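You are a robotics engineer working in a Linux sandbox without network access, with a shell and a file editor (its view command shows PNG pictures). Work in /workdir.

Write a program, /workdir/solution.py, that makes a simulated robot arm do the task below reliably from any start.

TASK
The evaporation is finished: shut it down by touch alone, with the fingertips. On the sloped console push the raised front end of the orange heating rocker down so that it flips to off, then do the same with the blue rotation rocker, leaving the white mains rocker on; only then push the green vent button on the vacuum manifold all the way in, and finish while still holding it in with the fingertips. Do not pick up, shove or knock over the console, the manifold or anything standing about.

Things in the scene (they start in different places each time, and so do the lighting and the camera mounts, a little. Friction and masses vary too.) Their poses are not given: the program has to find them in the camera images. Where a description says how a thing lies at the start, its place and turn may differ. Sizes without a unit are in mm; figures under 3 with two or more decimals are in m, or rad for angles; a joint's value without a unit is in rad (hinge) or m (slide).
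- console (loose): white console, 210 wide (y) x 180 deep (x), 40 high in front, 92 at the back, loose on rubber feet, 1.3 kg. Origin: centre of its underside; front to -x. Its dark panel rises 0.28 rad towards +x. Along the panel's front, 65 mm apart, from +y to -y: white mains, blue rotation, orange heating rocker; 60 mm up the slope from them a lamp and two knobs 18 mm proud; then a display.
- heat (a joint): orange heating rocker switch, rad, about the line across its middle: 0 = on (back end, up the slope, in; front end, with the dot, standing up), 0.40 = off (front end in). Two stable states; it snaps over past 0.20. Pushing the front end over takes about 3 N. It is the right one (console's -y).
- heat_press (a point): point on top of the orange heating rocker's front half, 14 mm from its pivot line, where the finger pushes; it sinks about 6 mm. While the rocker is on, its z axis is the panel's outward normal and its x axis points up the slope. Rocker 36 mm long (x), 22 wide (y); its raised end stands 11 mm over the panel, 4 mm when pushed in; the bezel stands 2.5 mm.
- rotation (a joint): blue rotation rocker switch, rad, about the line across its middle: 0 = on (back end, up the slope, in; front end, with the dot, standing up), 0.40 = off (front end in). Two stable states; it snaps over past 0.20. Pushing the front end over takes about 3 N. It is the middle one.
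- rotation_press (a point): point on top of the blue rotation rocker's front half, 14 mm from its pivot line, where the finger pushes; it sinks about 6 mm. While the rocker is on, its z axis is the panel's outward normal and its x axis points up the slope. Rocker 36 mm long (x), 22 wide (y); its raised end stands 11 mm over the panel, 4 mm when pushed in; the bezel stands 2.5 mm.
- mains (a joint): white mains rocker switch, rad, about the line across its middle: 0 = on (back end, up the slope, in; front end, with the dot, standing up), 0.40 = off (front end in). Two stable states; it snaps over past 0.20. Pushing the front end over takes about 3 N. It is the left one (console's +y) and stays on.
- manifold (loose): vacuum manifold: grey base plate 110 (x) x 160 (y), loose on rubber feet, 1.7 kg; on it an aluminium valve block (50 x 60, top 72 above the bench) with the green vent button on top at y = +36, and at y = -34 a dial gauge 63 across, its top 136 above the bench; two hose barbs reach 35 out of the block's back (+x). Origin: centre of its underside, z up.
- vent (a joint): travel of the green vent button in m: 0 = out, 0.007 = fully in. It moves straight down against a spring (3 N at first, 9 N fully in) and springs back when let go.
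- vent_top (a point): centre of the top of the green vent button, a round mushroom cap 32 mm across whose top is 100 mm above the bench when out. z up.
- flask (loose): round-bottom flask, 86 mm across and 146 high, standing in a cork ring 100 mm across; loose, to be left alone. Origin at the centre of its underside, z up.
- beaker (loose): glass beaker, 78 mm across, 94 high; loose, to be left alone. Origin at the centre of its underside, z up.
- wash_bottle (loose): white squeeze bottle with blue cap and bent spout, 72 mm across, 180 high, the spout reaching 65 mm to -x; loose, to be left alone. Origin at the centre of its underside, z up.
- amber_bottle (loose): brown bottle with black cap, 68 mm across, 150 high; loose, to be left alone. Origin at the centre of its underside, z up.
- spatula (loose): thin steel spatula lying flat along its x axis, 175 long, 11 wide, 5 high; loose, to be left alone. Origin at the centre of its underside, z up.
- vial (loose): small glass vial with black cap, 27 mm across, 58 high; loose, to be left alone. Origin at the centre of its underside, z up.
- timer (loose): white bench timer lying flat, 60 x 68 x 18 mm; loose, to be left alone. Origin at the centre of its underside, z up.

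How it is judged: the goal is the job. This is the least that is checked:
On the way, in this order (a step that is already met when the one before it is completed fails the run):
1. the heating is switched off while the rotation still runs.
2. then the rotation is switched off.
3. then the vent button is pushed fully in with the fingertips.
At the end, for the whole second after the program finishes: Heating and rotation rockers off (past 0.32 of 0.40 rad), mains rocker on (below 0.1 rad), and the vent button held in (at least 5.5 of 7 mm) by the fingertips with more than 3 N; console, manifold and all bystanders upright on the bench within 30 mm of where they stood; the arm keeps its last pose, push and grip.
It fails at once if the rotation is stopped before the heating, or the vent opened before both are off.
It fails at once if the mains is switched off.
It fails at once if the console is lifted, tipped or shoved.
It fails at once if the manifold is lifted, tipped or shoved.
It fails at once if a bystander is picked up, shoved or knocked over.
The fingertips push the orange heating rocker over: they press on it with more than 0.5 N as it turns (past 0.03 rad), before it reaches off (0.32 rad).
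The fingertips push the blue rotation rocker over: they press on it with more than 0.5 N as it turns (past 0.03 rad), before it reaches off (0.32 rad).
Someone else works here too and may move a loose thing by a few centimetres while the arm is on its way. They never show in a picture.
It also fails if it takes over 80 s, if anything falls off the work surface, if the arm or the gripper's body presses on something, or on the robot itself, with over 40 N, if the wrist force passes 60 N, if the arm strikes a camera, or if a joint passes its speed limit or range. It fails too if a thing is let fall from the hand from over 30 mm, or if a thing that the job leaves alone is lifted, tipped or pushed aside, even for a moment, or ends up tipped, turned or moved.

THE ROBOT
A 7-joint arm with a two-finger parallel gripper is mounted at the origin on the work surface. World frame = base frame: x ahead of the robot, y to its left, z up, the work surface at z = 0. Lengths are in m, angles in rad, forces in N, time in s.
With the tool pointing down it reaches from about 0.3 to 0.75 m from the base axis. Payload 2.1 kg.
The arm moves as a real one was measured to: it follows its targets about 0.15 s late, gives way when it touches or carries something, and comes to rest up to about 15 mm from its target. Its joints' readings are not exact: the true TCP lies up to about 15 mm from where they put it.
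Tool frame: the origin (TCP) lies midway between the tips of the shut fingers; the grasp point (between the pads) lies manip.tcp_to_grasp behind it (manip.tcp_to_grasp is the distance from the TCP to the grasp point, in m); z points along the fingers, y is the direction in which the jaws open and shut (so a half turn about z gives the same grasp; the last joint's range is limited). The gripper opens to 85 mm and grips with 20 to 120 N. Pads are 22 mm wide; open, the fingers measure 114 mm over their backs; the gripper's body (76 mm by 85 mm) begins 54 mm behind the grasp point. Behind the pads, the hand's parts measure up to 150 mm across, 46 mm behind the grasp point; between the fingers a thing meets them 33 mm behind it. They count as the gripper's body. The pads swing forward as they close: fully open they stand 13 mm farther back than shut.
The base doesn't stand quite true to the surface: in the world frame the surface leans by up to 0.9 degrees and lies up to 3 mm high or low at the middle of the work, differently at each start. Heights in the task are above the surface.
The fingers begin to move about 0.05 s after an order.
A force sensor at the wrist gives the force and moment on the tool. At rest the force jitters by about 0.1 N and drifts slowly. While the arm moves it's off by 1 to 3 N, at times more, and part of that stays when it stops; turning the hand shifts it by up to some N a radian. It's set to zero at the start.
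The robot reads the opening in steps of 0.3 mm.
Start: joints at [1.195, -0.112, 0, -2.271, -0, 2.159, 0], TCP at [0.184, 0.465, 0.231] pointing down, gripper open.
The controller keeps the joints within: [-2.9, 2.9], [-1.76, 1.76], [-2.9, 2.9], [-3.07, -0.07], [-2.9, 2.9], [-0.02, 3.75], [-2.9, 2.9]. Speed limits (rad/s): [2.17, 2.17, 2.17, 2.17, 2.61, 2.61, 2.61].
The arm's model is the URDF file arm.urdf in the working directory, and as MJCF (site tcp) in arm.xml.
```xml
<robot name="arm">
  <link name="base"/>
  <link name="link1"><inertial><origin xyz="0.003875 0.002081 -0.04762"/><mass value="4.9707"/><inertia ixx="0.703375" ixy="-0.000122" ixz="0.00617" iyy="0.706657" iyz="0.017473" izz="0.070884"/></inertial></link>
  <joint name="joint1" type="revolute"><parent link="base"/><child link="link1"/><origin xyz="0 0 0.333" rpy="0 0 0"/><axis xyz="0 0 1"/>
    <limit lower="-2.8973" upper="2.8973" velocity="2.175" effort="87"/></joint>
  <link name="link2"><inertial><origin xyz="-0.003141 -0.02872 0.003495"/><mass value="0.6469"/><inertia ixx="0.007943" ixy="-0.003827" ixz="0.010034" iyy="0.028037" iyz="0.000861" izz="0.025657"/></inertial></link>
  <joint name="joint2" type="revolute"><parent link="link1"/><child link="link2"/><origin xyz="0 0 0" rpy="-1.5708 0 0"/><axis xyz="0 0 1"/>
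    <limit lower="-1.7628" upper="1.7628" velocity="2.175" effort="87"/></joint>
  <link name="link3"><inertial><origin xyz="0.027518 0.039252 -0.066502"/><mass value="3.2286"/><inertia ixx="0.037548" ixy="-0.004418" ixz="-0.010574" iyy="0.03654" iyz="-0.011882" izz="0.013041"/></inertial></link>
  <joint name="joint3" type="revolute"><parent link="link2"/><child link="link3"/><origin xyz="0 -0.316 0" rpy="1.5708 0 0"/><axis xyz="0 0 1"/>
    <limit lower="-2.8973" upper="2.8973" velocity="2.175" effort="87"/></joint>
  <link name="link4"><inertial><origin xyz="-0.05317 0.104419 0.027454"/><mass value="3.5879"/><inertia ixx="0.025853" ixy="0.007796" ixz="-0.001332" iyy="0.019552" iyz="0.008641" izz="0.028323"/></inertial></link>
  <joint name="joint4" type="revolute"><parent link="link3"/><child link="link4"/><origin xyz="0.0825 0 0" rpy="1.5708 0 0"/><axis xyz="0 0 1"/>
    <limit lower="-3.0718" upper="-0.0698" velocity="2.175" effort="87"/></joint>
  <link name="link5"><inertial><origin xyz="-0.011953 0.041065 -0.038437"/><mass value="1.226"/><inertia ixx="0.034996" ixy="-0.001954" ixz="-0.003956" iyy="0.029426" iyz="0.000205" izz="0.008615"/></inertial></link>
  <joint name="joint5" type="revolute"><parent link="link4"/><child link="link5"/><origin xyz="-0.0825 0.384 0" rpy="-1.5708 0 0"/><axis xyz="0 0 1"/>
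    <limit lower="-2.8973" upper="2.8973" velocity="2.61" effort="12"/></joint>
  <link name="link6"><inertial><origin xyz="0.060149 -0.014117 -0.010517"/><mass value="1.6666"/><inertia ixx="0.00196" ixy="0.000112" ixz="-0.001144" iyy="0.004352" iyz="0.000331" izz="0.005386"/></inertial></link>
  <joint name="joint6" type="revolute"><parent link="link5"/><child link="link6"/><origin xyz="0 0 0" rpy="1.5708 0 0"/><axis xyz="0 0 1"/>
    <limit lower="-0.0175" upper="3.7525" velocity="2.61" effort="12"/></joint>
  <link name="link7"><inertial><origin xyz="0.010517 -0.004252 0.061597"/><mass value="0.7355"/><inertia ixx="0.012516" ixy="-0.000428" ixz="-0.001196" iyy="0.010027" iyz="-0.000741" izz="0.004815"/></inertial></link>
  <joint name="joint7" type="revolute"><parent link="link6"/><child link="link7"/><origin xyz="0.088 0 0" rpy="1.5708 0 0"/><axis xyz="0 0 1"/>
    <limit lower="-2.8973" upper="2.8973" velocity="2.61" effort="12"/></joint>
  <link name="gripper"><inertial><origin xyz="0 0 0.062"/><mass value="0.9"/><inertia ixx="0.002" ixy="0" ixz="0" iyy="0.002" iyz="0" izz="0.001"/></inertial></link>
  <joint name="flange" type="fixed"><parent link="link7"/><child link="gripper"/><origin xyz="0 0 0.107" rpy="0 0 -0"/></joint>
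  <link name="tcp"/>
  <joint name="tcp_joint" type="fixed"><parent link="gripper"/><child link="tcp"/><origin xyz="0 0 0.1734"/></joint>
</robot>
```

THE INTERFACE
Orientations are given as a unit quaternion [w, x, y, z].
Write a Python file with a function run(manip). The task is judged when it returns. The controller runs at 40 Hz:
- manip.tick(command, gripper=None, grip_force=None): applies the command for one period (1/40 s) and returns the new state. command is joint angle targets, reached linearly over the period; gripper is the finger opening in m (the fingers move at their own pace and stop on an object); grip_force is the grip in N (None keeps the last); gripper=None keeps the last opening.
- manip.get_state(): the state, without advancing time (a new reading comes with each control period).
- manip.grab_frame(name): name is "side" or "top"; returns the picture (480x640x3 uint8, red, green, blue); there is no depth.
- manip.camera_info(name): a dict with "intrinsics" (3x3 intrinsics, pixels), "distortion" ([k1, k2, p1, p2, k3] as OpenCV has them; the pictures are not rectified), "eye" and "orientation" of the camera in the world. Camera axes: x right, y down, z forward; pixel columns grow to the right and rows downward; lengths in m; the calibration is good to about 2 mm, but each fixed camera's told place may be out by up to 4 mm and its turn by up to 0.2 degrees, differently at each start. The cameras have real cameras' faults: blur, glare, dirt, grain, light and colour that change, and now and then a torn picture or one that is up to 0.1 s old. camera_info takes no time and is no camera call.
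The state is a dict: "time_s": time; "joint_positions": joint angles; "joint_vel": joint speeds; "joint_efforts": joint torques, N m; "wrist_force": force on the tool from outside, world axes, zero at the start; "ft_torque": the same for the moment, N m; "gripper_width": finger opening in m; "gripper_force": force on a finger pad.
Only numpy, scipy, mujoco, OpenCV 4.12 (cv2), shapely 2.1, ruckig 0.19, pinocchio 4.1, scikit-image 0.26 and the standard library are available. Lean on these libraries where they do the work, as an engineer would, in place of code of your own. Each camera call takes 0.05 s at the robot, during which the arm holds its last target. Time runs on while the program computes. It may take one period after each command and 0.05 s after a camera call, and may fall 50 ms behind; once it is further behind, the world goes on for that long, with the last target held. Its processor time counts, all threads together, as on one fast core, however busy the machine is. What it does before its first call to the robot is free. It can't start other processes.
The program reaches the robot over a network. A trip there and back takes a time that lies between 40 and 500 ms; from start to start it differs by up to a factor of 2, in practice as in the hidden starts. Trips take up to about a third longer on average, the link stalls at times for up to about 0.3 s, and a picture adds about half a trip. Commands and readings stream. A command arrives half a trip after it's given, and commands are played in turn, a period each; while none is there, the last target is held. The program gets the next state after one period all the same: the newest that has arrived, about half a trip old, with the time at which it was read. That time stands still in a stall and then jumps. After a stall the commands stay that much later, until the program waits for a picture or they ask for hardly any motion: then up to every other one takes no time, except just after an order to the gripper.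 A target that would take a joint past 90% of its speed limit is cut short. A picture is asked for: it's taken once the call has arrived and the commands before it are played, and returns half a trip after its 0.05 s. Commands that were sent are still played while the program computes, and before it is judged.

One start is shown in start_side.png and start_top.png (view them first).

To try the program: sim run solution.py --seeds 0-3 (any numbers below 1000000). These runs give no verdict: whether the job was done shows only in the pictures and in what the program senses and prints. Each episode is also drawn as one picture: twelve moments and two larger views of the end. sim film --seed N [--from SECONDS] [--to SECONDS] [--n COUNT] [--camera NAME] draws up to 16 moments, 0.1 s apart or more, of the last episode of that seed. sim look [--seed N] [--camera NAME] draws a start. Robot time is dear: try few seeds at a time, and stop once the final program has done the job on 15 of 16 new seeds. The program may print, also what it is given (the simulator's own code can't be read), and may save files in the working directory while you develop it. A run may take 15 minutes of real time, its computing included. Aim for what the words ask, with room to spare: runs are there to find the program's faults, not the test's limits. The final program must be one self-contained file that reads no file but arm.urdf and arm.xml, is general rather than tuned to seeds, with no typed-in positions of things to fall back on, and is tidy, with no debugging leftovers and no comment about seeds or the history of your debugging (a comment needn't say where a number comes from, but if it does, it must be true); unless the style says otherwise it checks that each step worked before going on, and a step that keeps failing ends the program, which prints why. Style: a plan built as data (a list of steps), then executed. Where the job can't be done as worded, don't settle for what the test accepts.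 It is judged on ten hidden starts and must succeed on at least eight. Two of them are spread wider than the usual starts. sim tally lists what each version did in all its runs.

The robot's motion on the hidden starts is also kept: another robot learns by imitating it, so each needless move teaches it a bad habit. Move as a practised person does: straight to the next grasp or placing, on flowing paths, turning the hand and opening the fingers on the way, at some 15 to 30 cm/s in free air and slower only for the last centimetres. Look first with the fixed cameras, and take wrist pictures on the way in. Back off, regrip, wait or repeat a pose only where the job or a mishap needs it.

View /workdir/start_side.png

View /workdir/start_top.png

```bash
cd /workdir; ls -la; cat arm.xml; sim --help; nproc; python -V
```

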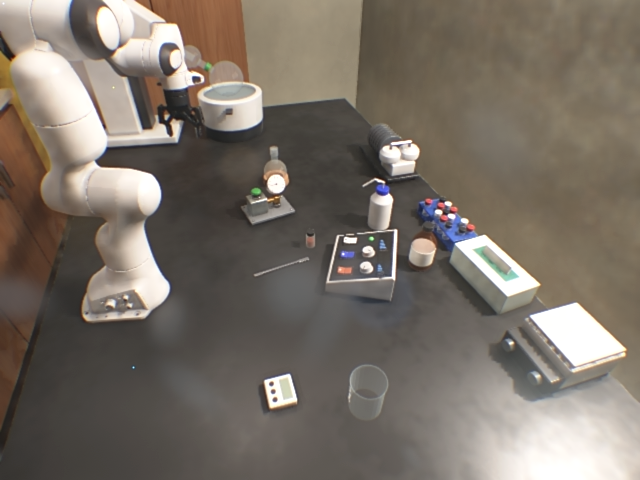

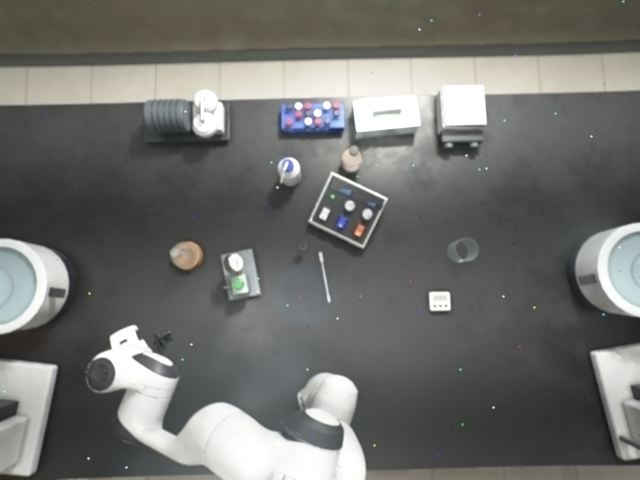

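```text
total 628
drwxr-xr-x  3 agent agent   4096 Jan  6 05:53 .
drwxr-xr-x 23 root  root    4096 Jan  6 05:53 ..
-rw-r--r--  1 agent agent   3563 Jan  1  1970 arm.urdf
-rw-r--r--  1 agent agent   2535 Jan  1  1970 arm.xml
drwxr-xr-x  2 agent agent   4096 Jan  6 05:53 pics
-rw-r--r--  1 agent agent 312533 Jan  1  1970 start_side.png
-rw-r--r--  1 agent agent 304578 Jan  1  1970 start_top.png
<mujoco model="arm">
  <compiler angle="radian" eulerseq="XYZ"/>
  <worldbody>
    <body name="link1" pos="0 0 0.333" euler="0 0 0">
      <joint name="joint1" axis="0 0 1" range="-2.8973 2.8973" armature="0.135"/>
      <inertial pos="0.003875 0.002081 -0.04762" mass="4.9707" fullinertia="0.703375 0.706657 0.070884 -0.000122 0.00617 0.017473"/>
      <body name="link2" pos="0 0 0" euler="-1.5708 0 0">
        <joint name="joint2" axis="0 0 1" range="-1.7628 1.7628" armature="0.271"/>
        <inertial pos="-0.003141 -0.02872 0.003495" mass="0.6469" fullinertia="0.007943 0.028037 0.025657 -0.003827 0.010034 0.000861"/>
        <body name="link3" pos="0 -0.316 0" euler="1.5708 0 0">
          <joint name="joint3" axis="0 0 1" range="-2.8973 2.8973" armature="0.0984"/>
          <inertial pos="0.027518 0.039252 -0.066502" mass="3.2286" fullinertia="0.037548 0.03654 0.013041 -0.004418 -0.010574 -0.011882"/>
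          <body name="link4" pos="0.0825 0 0" euler="1.5708 0 0">
            <joint name="joint4" axis="0 0 1" range="-3.0718 -0.0698" armature="0.0771"/>
            <inertial pos="-0.05317 0.104419 0.027454" mass="3.5879" fullinertia="0.025853 0.019552 0.028323 0.007796 -0.001332 0.008641"/>
            <body name="link5" pos="-0.0825 0.384 0" euler="-1.5708 0 0">
              <joint name="joint5" axis="0 0 1" range="-2.8973 2.8973" armature="0.0378"/>
              <inertial pos="-0.011953 0.041065 -0.038437" mass="1.226" fullinertia="0.034996 0.029426 0.008615 -0.001954 -0.003956 0.000205"/>
              <body name="link6" pos="0 0 0" euler="1.5708 0 0">
                <joint name="joint6" axis="0 0 1" range="-0.0175 3.7525" armature="0.0402"/>
                <inertial pos="0.060149 -0.014117 -0.010517" mass="1.6666" fullinertia="0.00196 0.004352 0.005386 0.000112 -0.001144 0.000331"/>
                <body name="link7" pos="0.088 0 0" euler="1.5708 0 0">
                  <joint name="joint7" axis="0 0 1" range="-2.8973 2.8973" armature="0.0228"/>
                  <inertial pos="0.010517 -0.004252 0.061597" mass="0.7355" fullinertia="0.012516 0.010027 0.004815 -0.000428 -0.001196 -0.000741"/>
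                  <body name="gripper" pos="0 0 0.107" euler="0 0 -0">
                    <inertial pos="0 0 0.062" mass="0.9" diaginertia="0.002 0.002 0.001"/>
                    <site name="tcp" pos="0 0 0.1734"/>
                  </body>
                </body>
              </body>
            </body>
          </body>
        </body>
      </body>
    </body>
  </worldbody>
</mujoco>usage: sim [-h] {run,look,film,tally} ...

positional arguments:
  {run,look,film,tally}

options:
  -h, --help            show this help message and exit
4
Python 3.13.15
```

```bash
cd /workdir; sim run --help; sim look --help; sim film --help; sim tally; ls pics
python -c "
import cv2
a=cv2.imread('start_top.png');b=cv2.imread('start_side.png')
import numpy as np
f=lambda i,x,y:cv2.resize(i[y:y+160,x:x+200],None,fx=4,fy=4,interpolation=cv2.INTER_CUBIC)
cv2.imwrite('/tmp/z.png',np.vstack([np.hstack([f(a,210,150),f(b,220,150)]),np.hstack([f(a,60,280),f(b,100,10)])]))"
```

View /tmp/z.png

```text
usage: sim run [-h] [--seeds SEEDS] [--film] program

positional arguments:
  program

options:
  -h, --help     show this help message and exit
  --seeds SEEDS
  --film
usage: sim look [-h] [--seed SEED] [--camera CAMERA]

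options:
  -h, --help       show this help message and exit
  --seed SEED
  --camera CAMERA
usage: sim film [-h] [--seed SEED] [--from START] [--to STOP] [--n N]
                [--camera CAMERA]

options:
  -h, --help       show this help message and exit
  --seed SEED
  --from START
  --to STOP
  --n N
  --camera CAMERA
no runs yet
```

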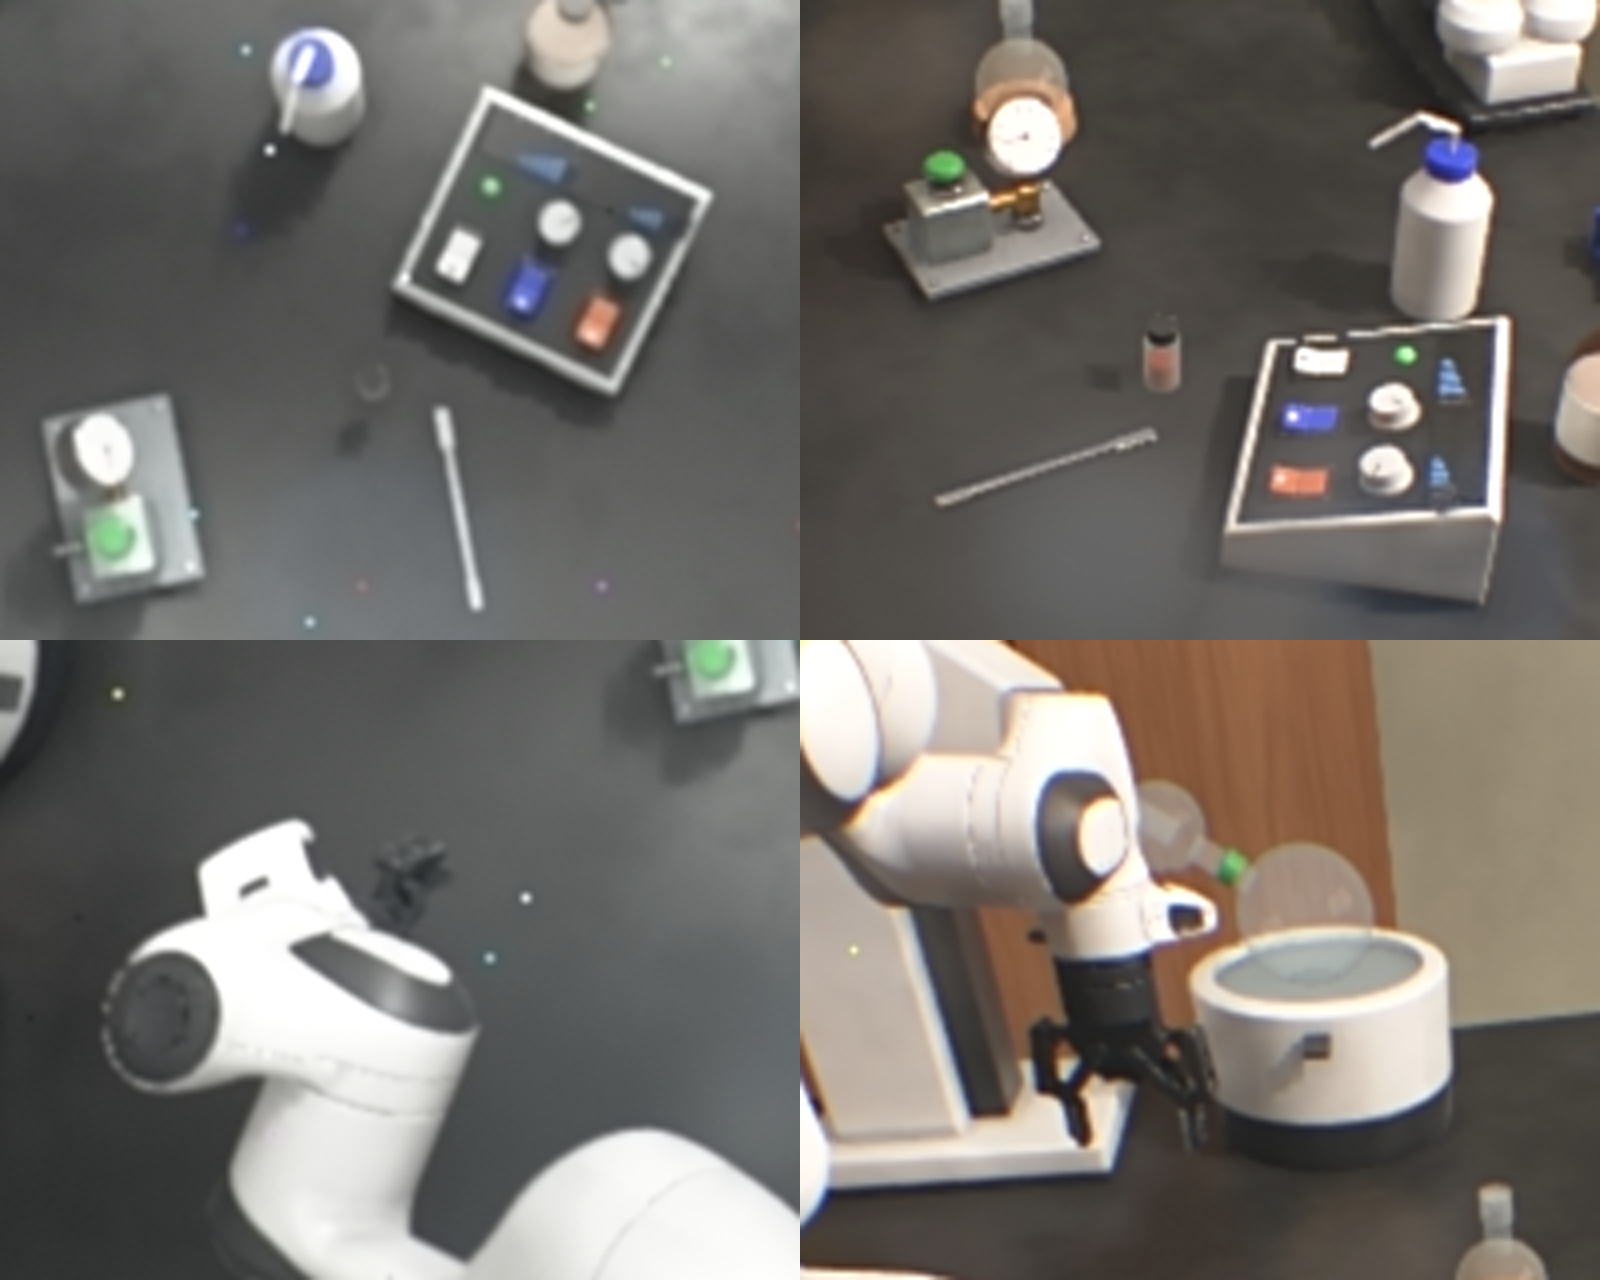

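```bash
cd /workdir; time sim look --seed 0; for s in 1 2 3 4 5 6 7; do sim look --seed $s; done; ls -la pics
```

```text
picture: /workdir/pics/look_1.png
picture: /workdir/pics/look_2.png
picture: /workdir/pics/look_3.png
picture: /workdir/pics/look_4.png
picture: /workdir/pics/look_5.png
picture: /workdir/pics/look_6.png
picture: /workdir/pics/look_7.png
picture: /workdir/pics/look_8.png
total 2912
drwxr-xr-x 2 agent agent   4096 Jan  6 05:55 .
drwxr-xr-x 3 agent agent   4096 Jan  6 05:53 ..
-rw-r--r-- 1 agent agent 344762 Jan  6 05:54 look_1.png
-rw-r--r-- 1 agent agent 307052 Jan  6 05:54 look_2.png
-rw-r--r-- 1 agent agent 337998 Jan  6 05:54 look_3.png
-rw-r--r-- 1 agent agent 384239 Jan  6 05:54 look_4.png
-rw-r--r-- 1 agent agent 538152 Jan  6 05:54 look_5.png
-rw-r--r-- 1 agent agent 364095 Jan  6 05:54 look_6.png
-rw-r--r-- 1 agent agent 322922 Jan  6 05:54 look_7.png
-rw-r--r-- 1 agent agent 362011 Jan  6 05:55 look_8.png

real	0m11.598s
user	0m0.058s
sys	0m0.011s
```

```bash
cd /workdir; python -c "
import cv2,numpy as np
I=[cv2.imread(f'pics/look_{i}.png') for i in range(1,9)]
print(I[0].shape)
cv2.imwrite('/tmp/z.png',np.vstack([np.hstack(I[i:i+3]) for i in (0,3)]+[np.hstack(I[6:]+[I[0]*0])]))"
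```

View /tmp/z.png

```text
(480, 640, 3)
```

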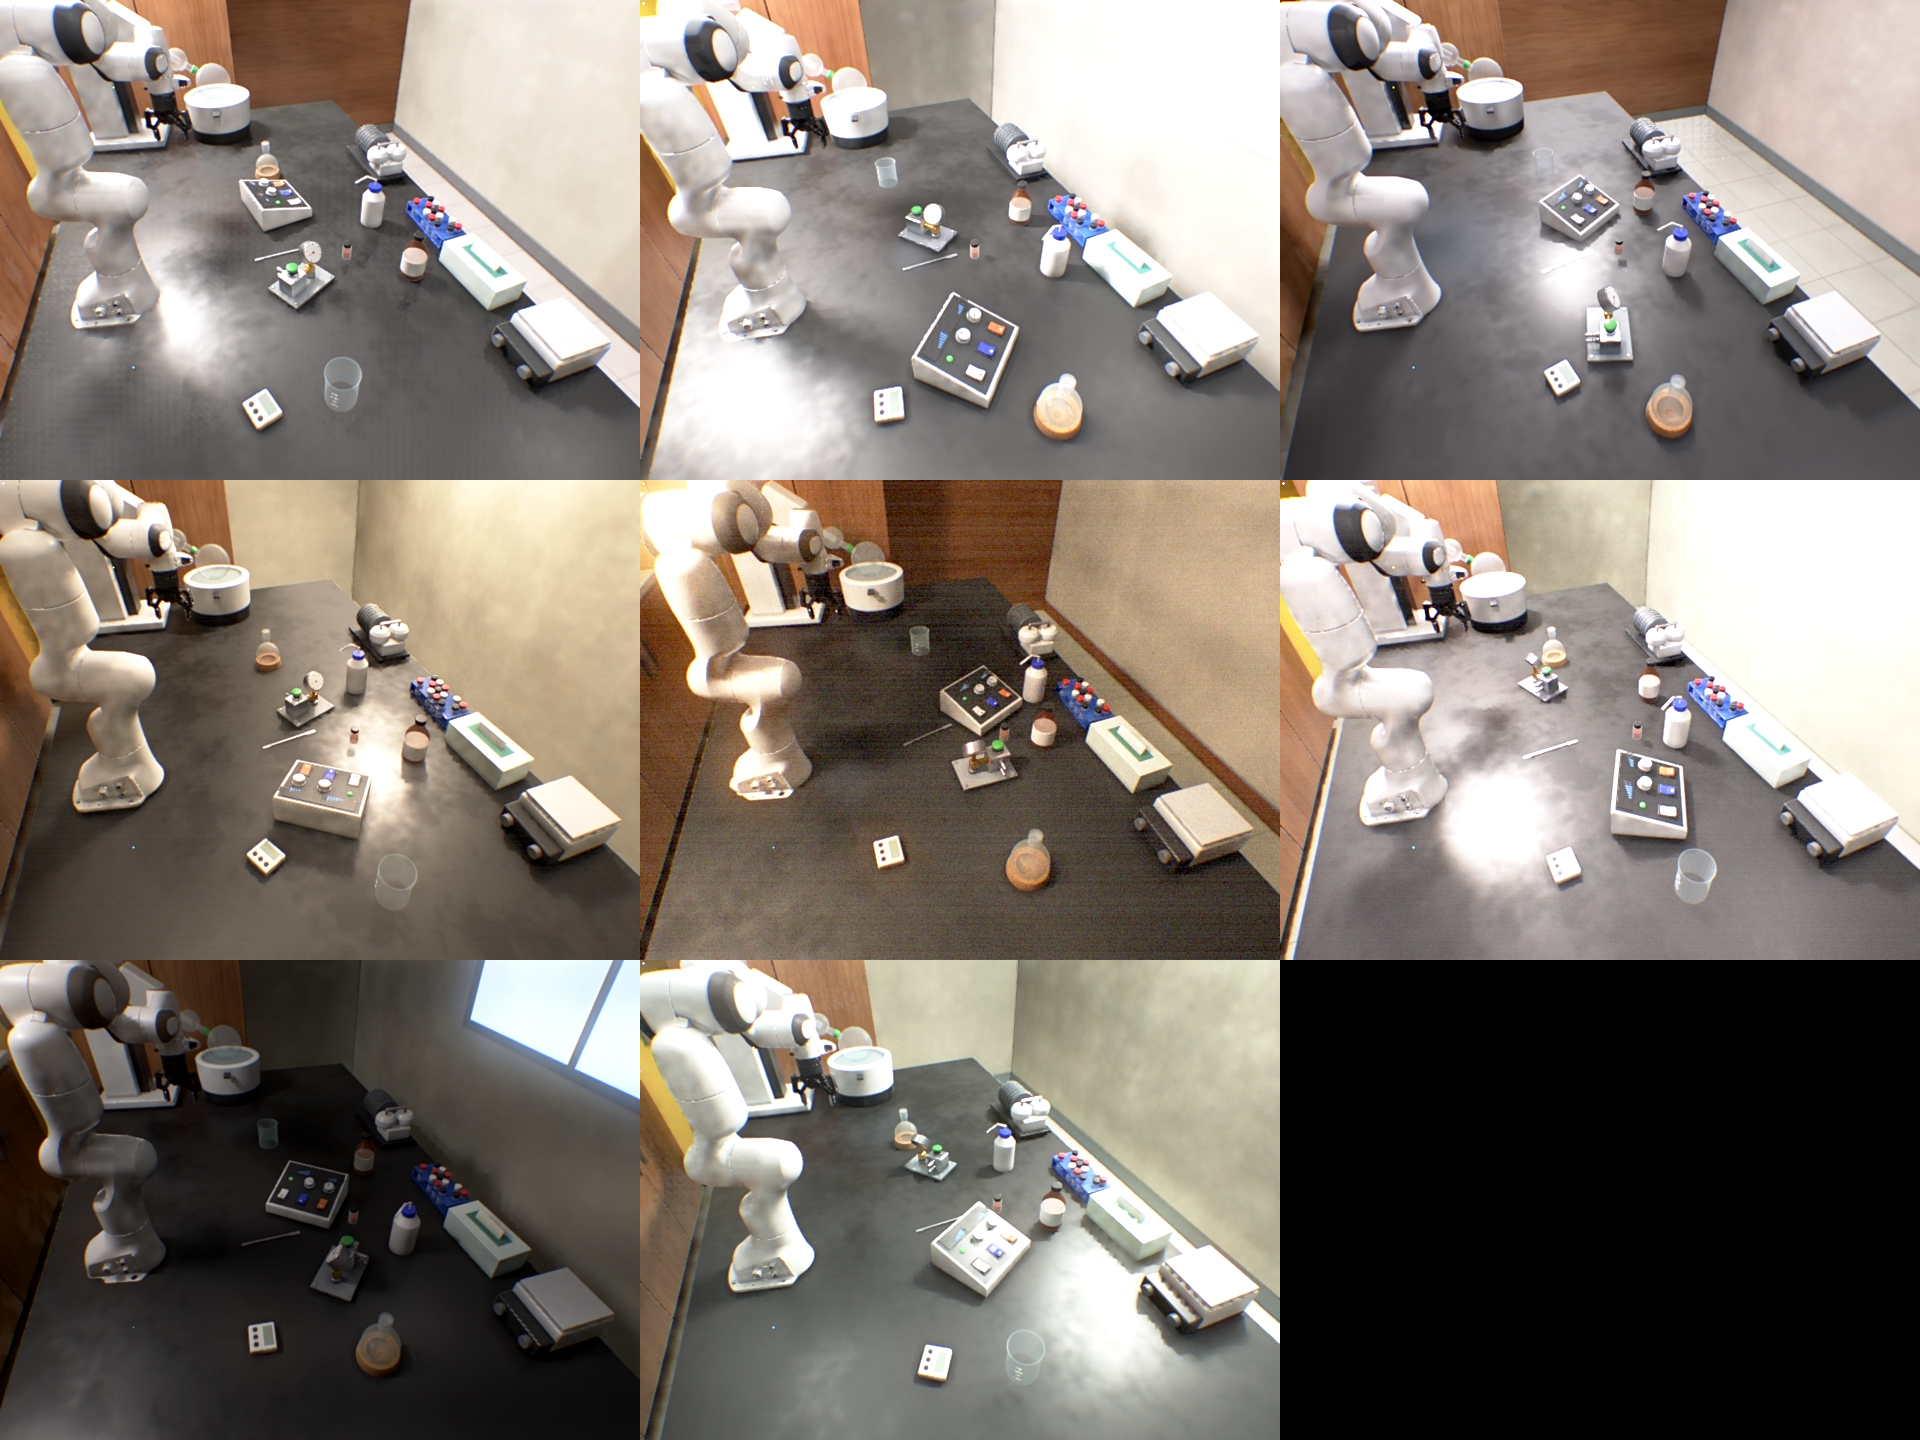

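```bash
cd /workdir; mkdir -p dev data; cat > dev/capture.py <<'E'
import pickle, time, os, numpy as np
def run(manip):
    D={'info':{c:manip.camera_info(c) for c in('side','top')},'side':[],'top':[]}
    s=manip.get_state(); T=[s['time_s']]
    for i in range(2):
        for c in('side','top'):
            D[c].append(manip.grab_frame(c)); T.append(manip.get_state()['time_s'])
    print(np.round(T,3)); print(D['info']); print(s, manip.tcp_to_grasp, [a for a in dir(manip) if a[0]!='_'])
    D['state']=s
    pickle.dump(D,open('data/cap_%d.pkl'%time.time_ns(),'wb'))
E
time sim run dev/capture.py --seeds 0-1; ls data
```

```text
seed 0: ran (3.09 s)
  peaks (forces smoothed over 0.04 s; joint_speed as a share of its limit): {'wrist_N': 0.05, 'joint_speed': 0.0}
  printed:
    [0.    0.267 0.767 1.233 1.667]
    {'side': {'intrinsics': array([[391.42,   0.  , 319.06],
           [  0.  , 390.97, 238.53],
           [  0.  ,   0.  ,   1.  ]]), 'distortion': array([-0.05472,  0.0615 ,  0.0004 ,  0.00075, -0.02051]), 'eye': array([ 0.24530778, -0.85058043,  0.80920999]), 'orientation': array([-0.4221011 ,  0.89141051, -0.14808224,  0.07272977])}, 'top': {'intrinsics': array([[425.88,   0.  , 319.5 ],
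           [  0.  , 425.88, 239.5 ],
           [  0.  ,   0.  ,   1.  ]]), 'distortion': array([-0.05,  0.06,  0.  ,  0.  ,  0.  ]), 'eye': array([ 0.33314255, -0.02700679,  1.47786237]), 'orientation': array([ 0.05255269, -0.7030552 ,  0.70757041, -0.04791362])}}
    {'time_s': 0.0, 'joint_positions': array([ 1.19499355e+00, -1.08337348e-01,  1.23504238e-05, -2.27049416e+00,
           -2.16198055e-07,  2.15929525e+00,  1.19001389e-05]), 'joint_vel': array([-0.0028254 , -0.00102141, -0.00198239,  0.00023902,  0.0016737 ,
            0.00517983,  0.00033069]), 'joint_efforts': array([ -0.1014864 , -27.10464262,  -0.19531328,  22.73698472,
             0.57344808,   2.50506962,  -0.0547007 ]), 'wrist_force': array([0., 0., 0.]), 'ft_torque': array([-0.00235018, -0.00152018, -0.00353504]), 'gripper_force': 0.0, 'gripper_width': 0.085344} 0.0187 ['IKError', 'camera_info', 'get_state', 'grab_frame', 'tcp_to_grasp', 'tick']
seed 1: ran (3.17 s)
  peaks (forces smoothed over 0.04 s; joint_speed as a share of its limit): {'wrist_N': 0.06, 'joint_speed': 0.0}
  printed:
    [0.    0.308 0.8   1.25  1.742]
    {'side': {'intrinsics': array([[391.42,   0.  , 319.06],
           [  0.  , 390.97, 238.53],
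           [  0.  ,   0.  ,   1.  ]]), 'distortion': array([-0.05472,  0.0615 ,  0.0004 ,  0.00075, -0.02051]), 'eye': array([ 0.25491745, -0.82857656,  0.8316269 ]), 'orientation': array([-0.4131379 ,  0.8934111 , -0.16635272,  0.05882572])}, 'top': {'intrinsics': array([[425.88,   0.  , 319.5 ],
           [  0.  , 425.88, 239.5 ],
           [  0.  ,   0.  ,   1.  ]]), 'distortion': array([-0.05,  0.06,  0.  ,  0.  ,  0.  ]), 'eye': array([ 0.33635373, -0.0036176 ,  1.50023922]), 'orientation': array([ 0.04866257, -0.69827798,  0.7125479 , -0.04811766])}}
    {'time_s': 0.0, 'joint_positions': array([ 1.19500144e+00, -1.08307362e-01,  2.66503492e-05, -2.27049511e+00,
            1.90158922e-06,  2.15931976e+00, -3.22558105e-06]), 'joint_vel': array([-0.00238594, -0.0004552 ,  0.00348679,  0.00234729,  0.00163354,
            0.00247038,  0.00133145]), 'joint_efforts': array([ -0.32963022, -26.76671845,  -0.43556559,  22.87404872,
             0.59160476,   2.54018603,  -0.05358829]), 'wrist_force': array([0., 0., 0.]), 'ft_torque': array([ 0.00348841, -0.00798133,  0.00236136]), 'gripper_force': 0.0, 'gripper_width': 0.085344} 0.0187 ['IKError', 'camera_info', 'get_state', 'grab_frame', 'tcp_to_grasp', 'tick']
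2 run
cap_1799214967032604264.pkl
cap_1799214968985626229.pkl

real	0m18.385s
user	0m0.051s
sys	0m0.020s
```

```bash
cd /workdir; sed -i 's/print(np.round(T,3));.*/print(np.round(T,3))/' dev/capture.py; i=0; for f in data/cap_*; do mv $f data/s$i.pkl; i=$((i+1)); done
for s in 2 3 4 5 6 7 8 9 10 11 12 13 14 15; do sim run dev/capture.py --seeds $s | grep '\[0'; mv data/cap_* data/s$s.pkl; done
python -c "
import cv2,numpy as np,pickle
D=[pickle.load(open(f'data/s{i}.pkl','rb')) for i in range(16)]
I=[cv2.resize(d['top'][0][110:350,140:500,::-1],None,fx=1.4,fy=1.4,interpolation=cv2.INTER_CUBIC) for d in D]
cv2.imwrite('/tmp/z.png',np.vstack([np.hstack(I[i:i+4]) for i in range(0,16,4)]))
I=[cv2.resize(d['side'][0][130:420,180:480,::-1],None,fx=1.5,fy=1.5,interpolation=cv2.INTER_CUBIC) for d in D]
cv2.imwrite('/tmp/z2.png',np.vstack([np.hstack(I[i:i+4]) for i in range(0,16,4)]))"
```

View /tmp/z.png

View /tmp/z2.png

```text
    [0.    0.275 0.6   0.925 1.3  ]
    [0.    0.283 0.65  0.992 1.408]
    [0.    0.333 0.783 1.275 1.75 ]
    [0.    0.4   0.767 1.05  1.35 ]
    [0.    0.275 0.742 1.283 1.708]
    [0.    0.283 0.567 0.883 1.2  ]
    [0.    0.308 0.75  1.175 1.583]
    [0.    0.283 0.633 1.    1.3  ]
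    [0.    0.283 0.733 1.158 1.575]
    [0.    0.342 0.75  1.175 1.6  ]
    [0.    0.275 0.633 1.125 1.575]
    [0.    0.283 0.658 1.042 1.45 ]
    [0.    0.292 0.675 1.1   1.508]
    [0.    0.392 0.867 1.375 1.908]
```

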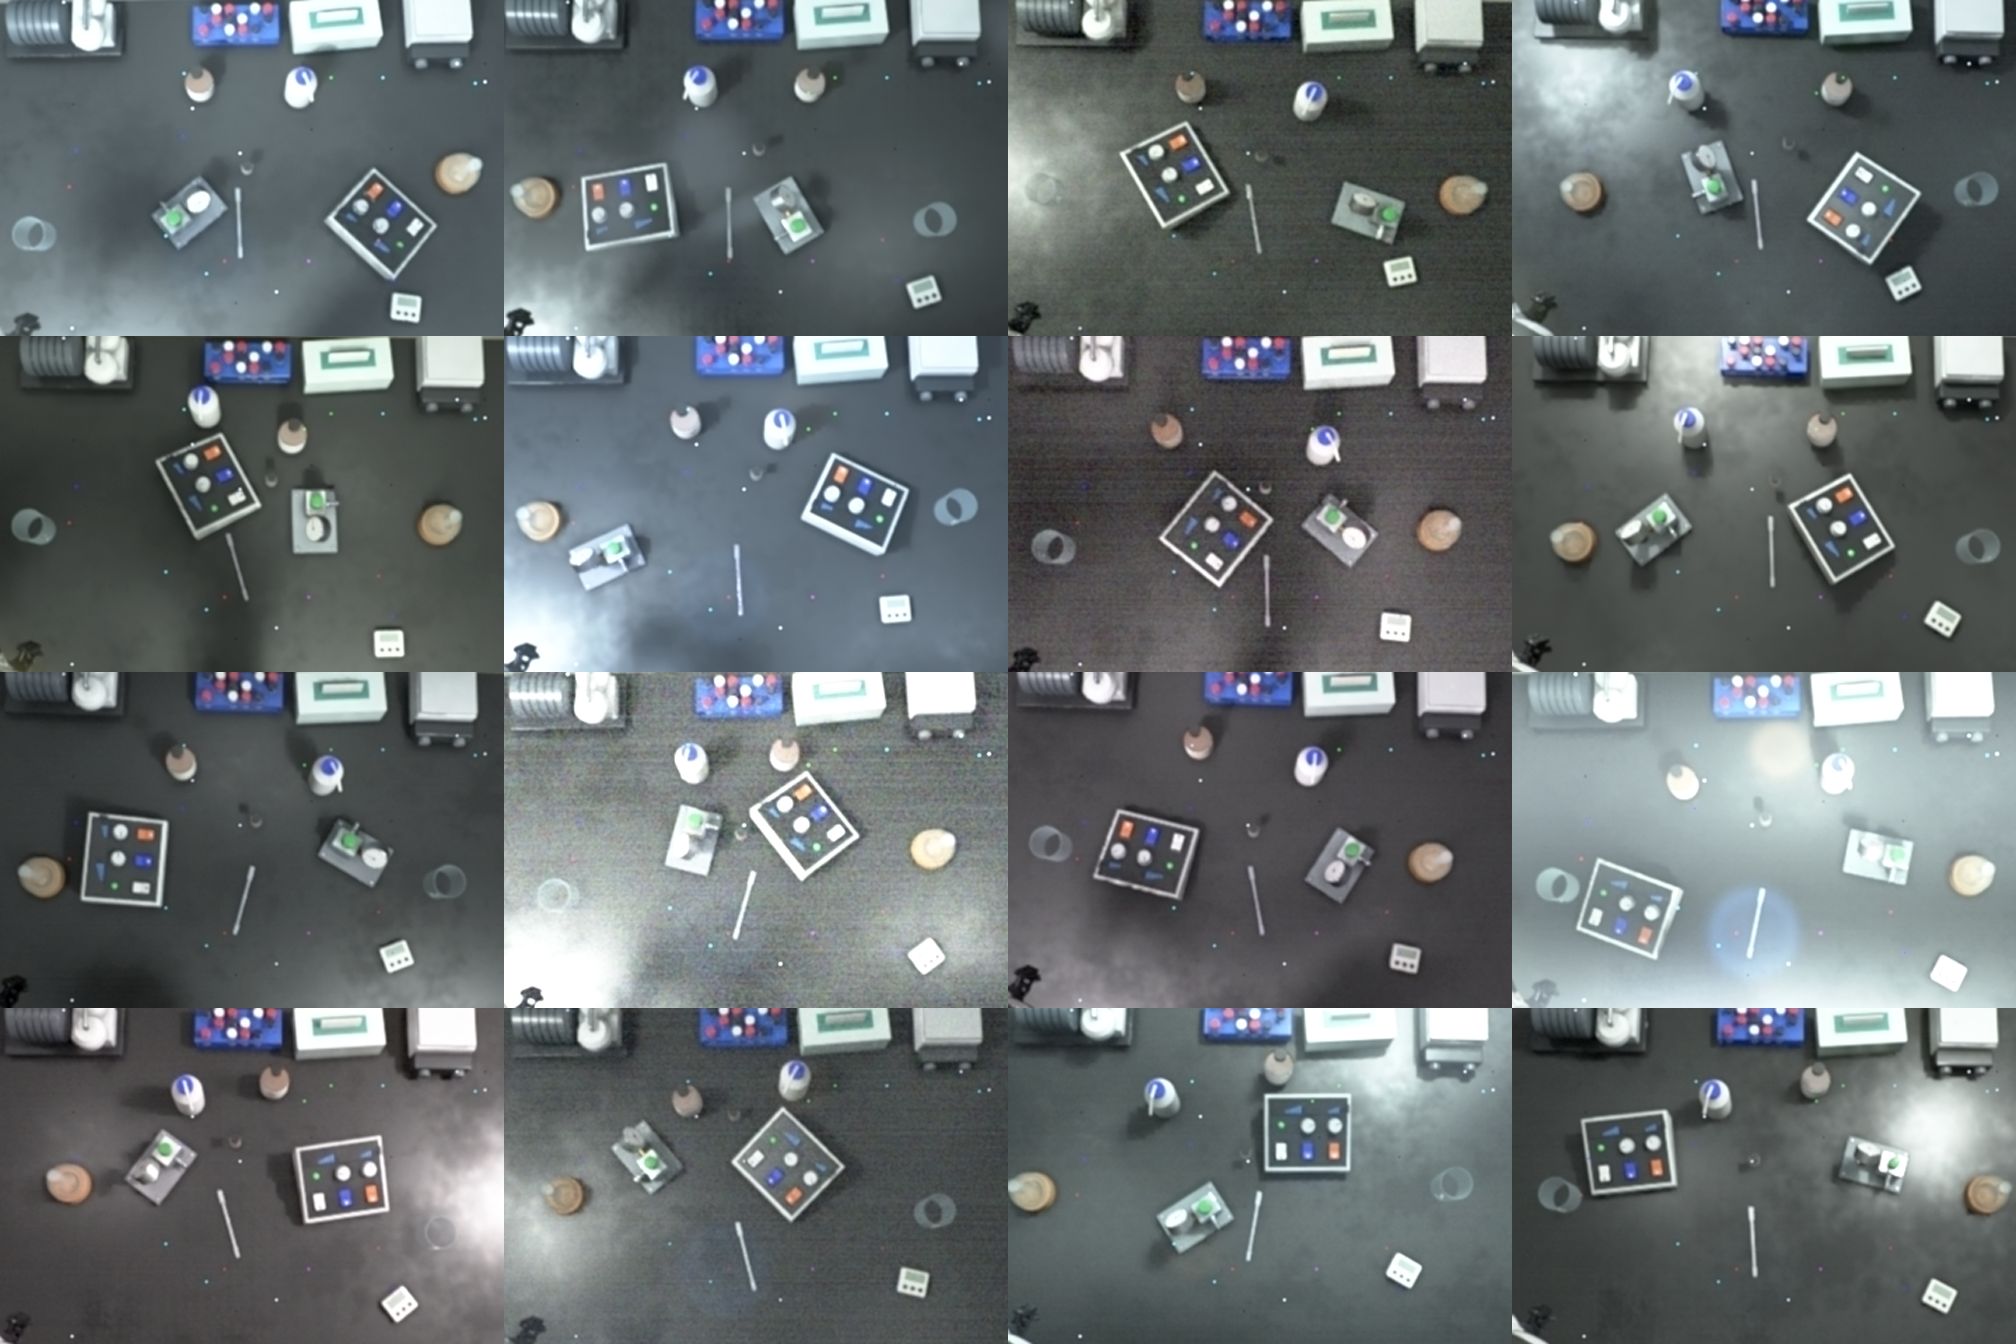

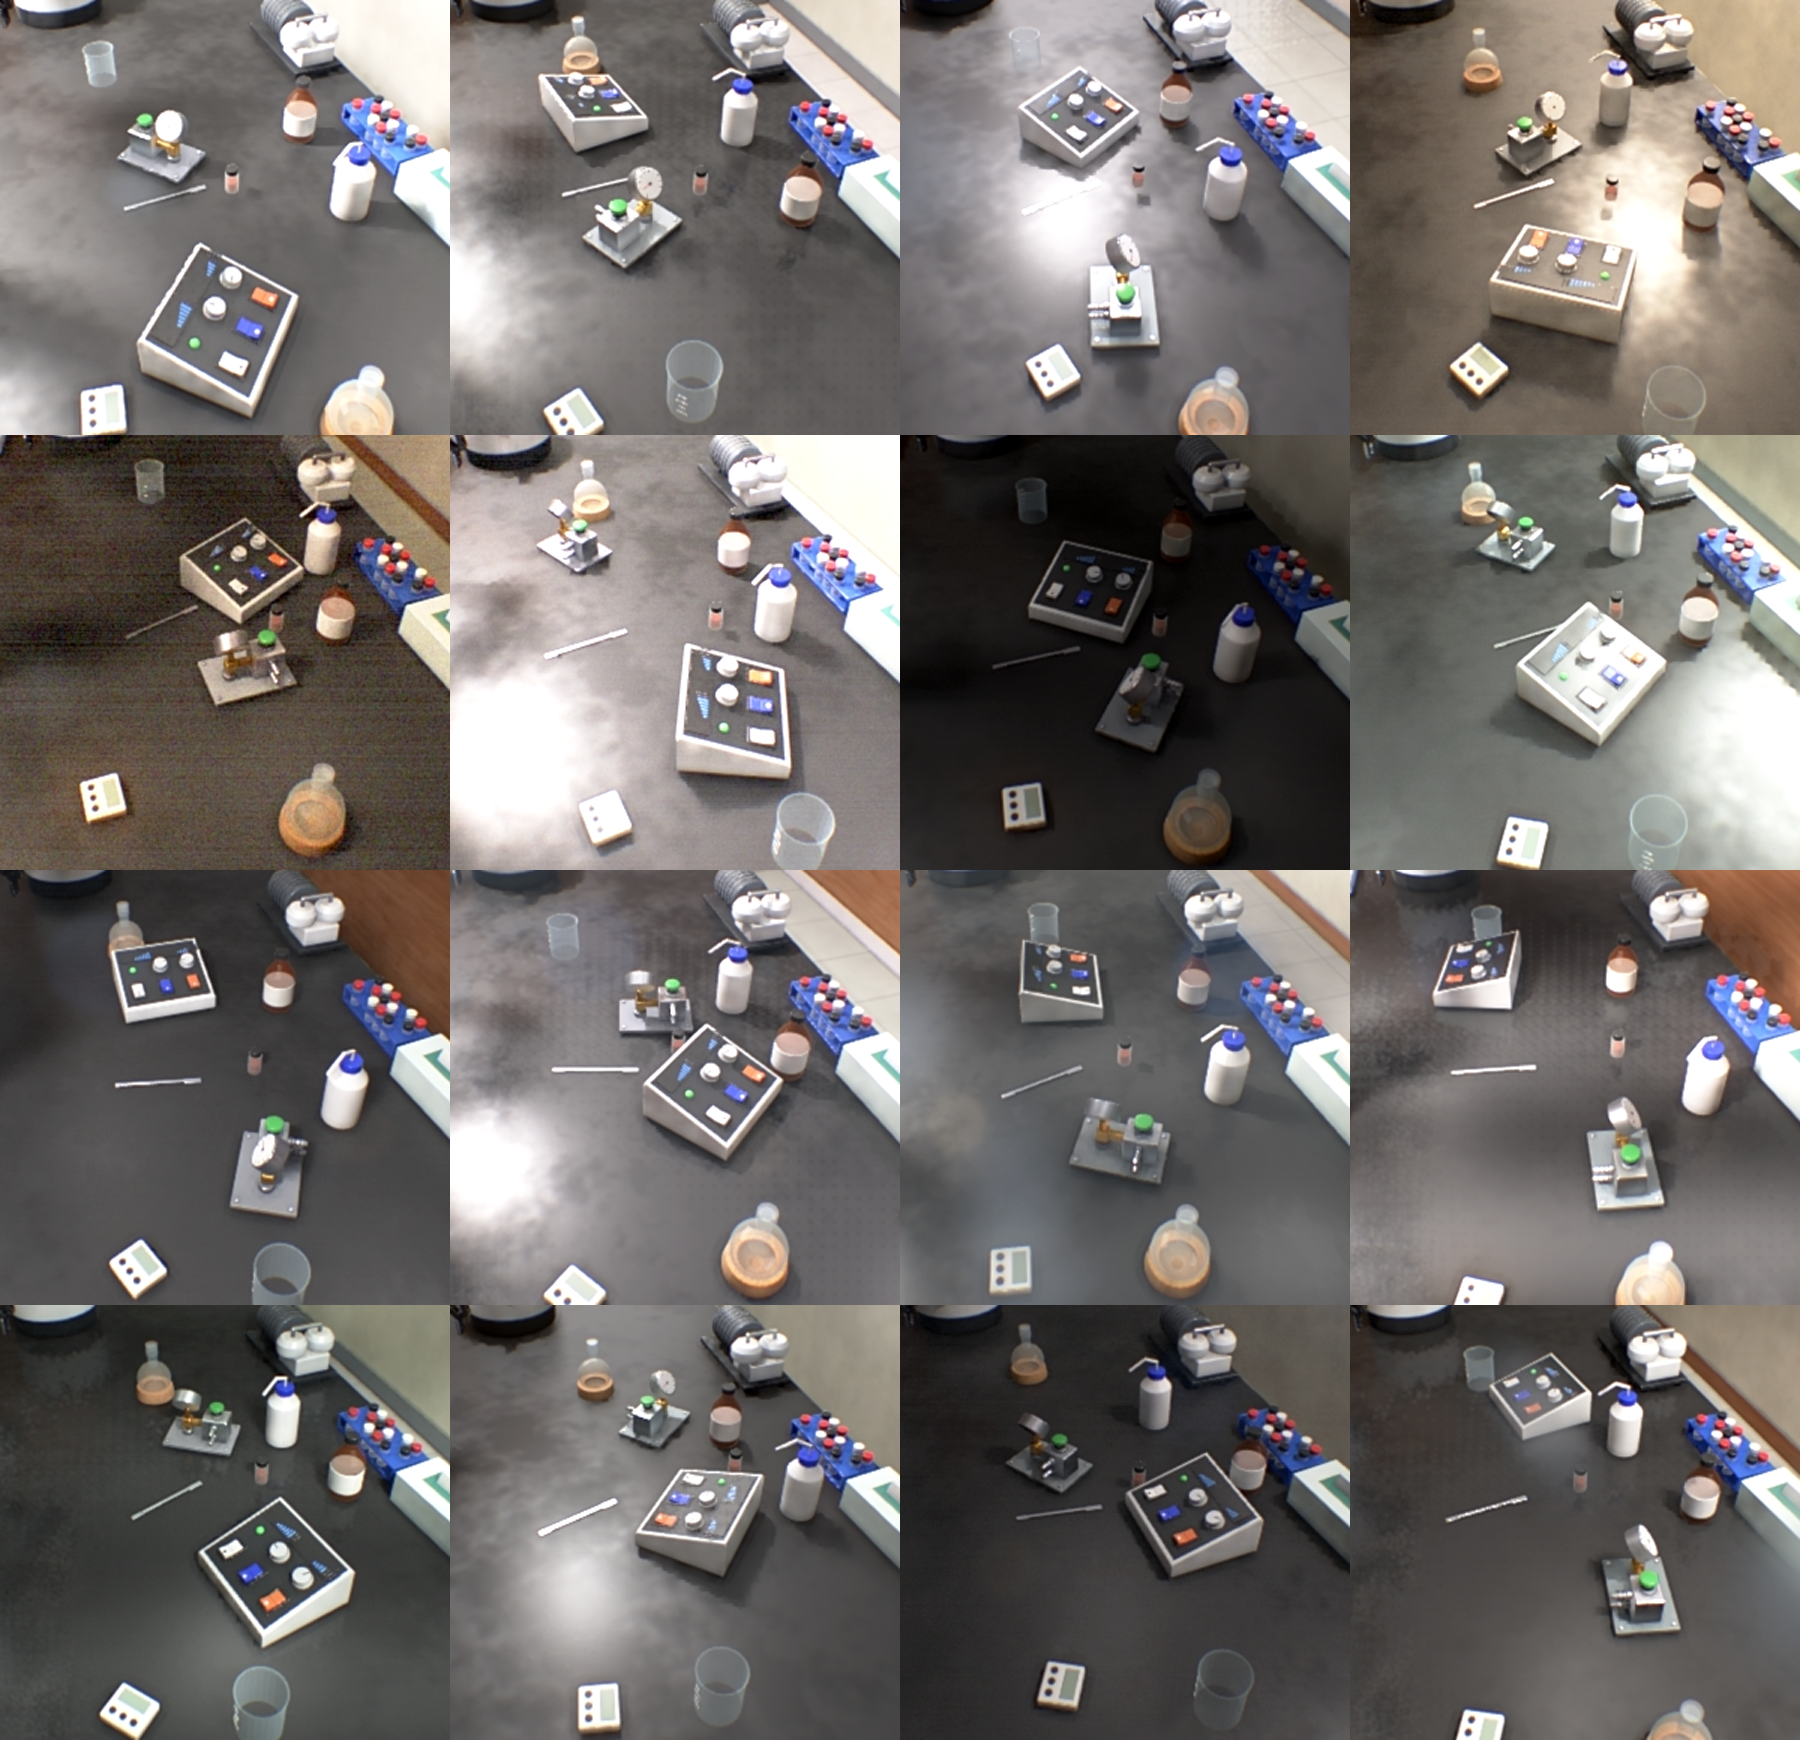

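```bash
cd /workdir; cat > dev/common.py <<'E'
import cv2,numpy as np,pickle
from scipy.spatial.transform import Rotation as Rot
class Cam:
    def __init__(s,i):
        s.K=np.array(i['intrinsics']);s.d=np.array(i['distortion']);s.eye=np.array(i['eye'])
        s.R=Rot.from_quat(i['orientation'],scalar_first=True).as_matrix()
    def proj(s,P):
        c=(P-s.eye)@s.R; x=c[...,0]/c[...,2];y=c[...,1]/c[...,2];r=x*x+y*y;k1,k2,p1,p2,k3=s.d
        g=1+r*(k1+r*(k2+r*k3))
        return np.stack([(x*g+2*p1*x*y+p2*(r+2*x*x))*s.K[0,0]+s.K[0,2],(y*g+p1*(r+2*y*y)+2*p2*x*y)*s.K[1,1]+s.K[1,2]],-1)
    def ray(s,uv):
        n=cv2.undistortPoints(np.array(uv,float).reshape(-1,1,2),s.K,s.d).reshape(-1,2)
        return np.c_[n,np.ones(len(n))]@s.R.T
    def plane(s,uv,z):
        r=s.ray(uv);return s.eye+r*((z-s.eye[2])/r[:,2:])
def samp(im,uv): return cv2.remap(im,uv.astype(np.float32),None,cv2.INTER_CUBIC)
def Rz(a): return Rot.from_rotvec([0,0,a]).as_matrix()
E
cat > dev/layout.py <<'E'
from common import *
from scipy.optimize import minimize
acc=[];poses=[]
for i in range(16):
    D=pickle.load(open(f'../data/s{i}.pkl','rb'));c=Cam(D['info']['top']);im=D['top'][0].astype(np.float32)
    X,Y=np.meshgrid(np.arange(.25,.75,.002),np.arange(-.5,.5,.002),indexing='ij')
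    P=np.stack([X,Y,X*0+.058],-1);r=cv2.GaussianBlur(samp(im,c.proj(P)),(0,0),3)
    o=r[...,0]-(r[...,1]+r[...,2])/2;b=r[...,2]-(r[...,1]+r[...,0])/2;w=r.mean(2)
    o-=cv2.GaussianBlur(o,(0,0),8);b-=cv2.GaussianBlur(b,(0,0),8);w=w-cv2.GaussianBlur(w,(0,0),8)
    best=(-1,)
    for a in np.arange(0,6.283,.05):
        d=np.array([-np.sin(a),np.cos(a)])*32.5
        sh=lambda m,d:cv2.warpAffine(m,np.float32([[1,0,-d[1]],[0,1,-d[0]]]),m.shape[::-1])
        s=np.minimum(np.minimum(b,sh(o,-d)),sh(w,d));k=np.unravel_index(s.argmax(),s.shape)
        if s[k]>best[0]:best=(s[k],P[k],a)
    p=best[1]+Rz(best[2])@[.05,0,0];pose=np.array([p[0],p[1],best[2]])
    # fit the white rim
    t=np.linspace(-1,1,40)
    rim=np.concatenate([np.c_[t*.087,t*0+s*.102] for s in(1,-1)]+[np.c_[t*0+s*.087,t*.102] for s in(1,-1)]);rim=np.c_[rim,.066+rim[:,0]*.289]
    g=cv2.GaussianBlur(im.mean(2),(0,0),1.)
    from scipy.ndimage import map_coordinates as mc
    f=lambda p:-mc(g,c.proj(rim@Rz(p[2]).T+[p[0],p[1],0]).T[::-1],order=1).mean()
    pose=minimize(f,pose,method='Nelder-Mead',options=dict(initial_simplex=pose+np.r_[[[0,0,0]],np.diag([.004,.004,.03])],xatol=1e-5)).x
    print(i,round(best[0],1),pose.round(3));poses.append(pose)
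    V,U=np.meshgrid(np.arange(.125,-.125,-.00025),np.arange(.11,-.11,-.00025))
    Q=np.stack([U,V,.066+U*.289+.004],-1)@Rz(pose[2]).T+[pose[0],pose[1],0]
    acc.append(samp(im,c.proj(Q)))
m=np.mean(acc,0).clip(0,255).astype(np.uint8)[...,::-1].copy()
for k in range(-10,11,2):
    cv2.putText(m,str(k*10),(0,440-k*40),0,.4,(0,255,255));cv2.putText(m,str(k*10),(500-k*40,10),0,.4,(0,255,255))
    for j in range(-10,11,2):cv2.circle(m,(500-k*40,440-j*40),1,(0,255,255))
cv2.imwrite('/tmp/z.png',m);np.save('../data/poses.npy',poses)
E
cd dev; python layout.py
```

View /tmp/z.png

```text
0 39.5 [ 0.43  -0.319  2.366]
1 33.4 [0.481 0.29  3.315]
2 42.3 [0.556 0.19  2.126]
3 41.3 [ 0.46  -0.233  4.091]
4 41.2 [0.624 0.109 2.073]
5 41.9 [ 0.56  -0.261  2.671]
6 40.1 [0.513 0.082 0.907]
7 44.9 [ 0.515 -0.183  2.123]
8 40.9 [0.511 0.281 1.531]
9 29.0 [ 0.616 -0.134  2.2  ]
10 42.5 [0.509 0.254 2.923]
11 29.6 [0.399 0.336 5.92 ]
12 41.8 [ 0.561 -0.236  0.158]
13 39.7 [ 0.592 -0.084  5.486]
14 38.8 [ 0.655 -0.129  0.027]
15 41.4 [0.609 0.341 0.121]
```

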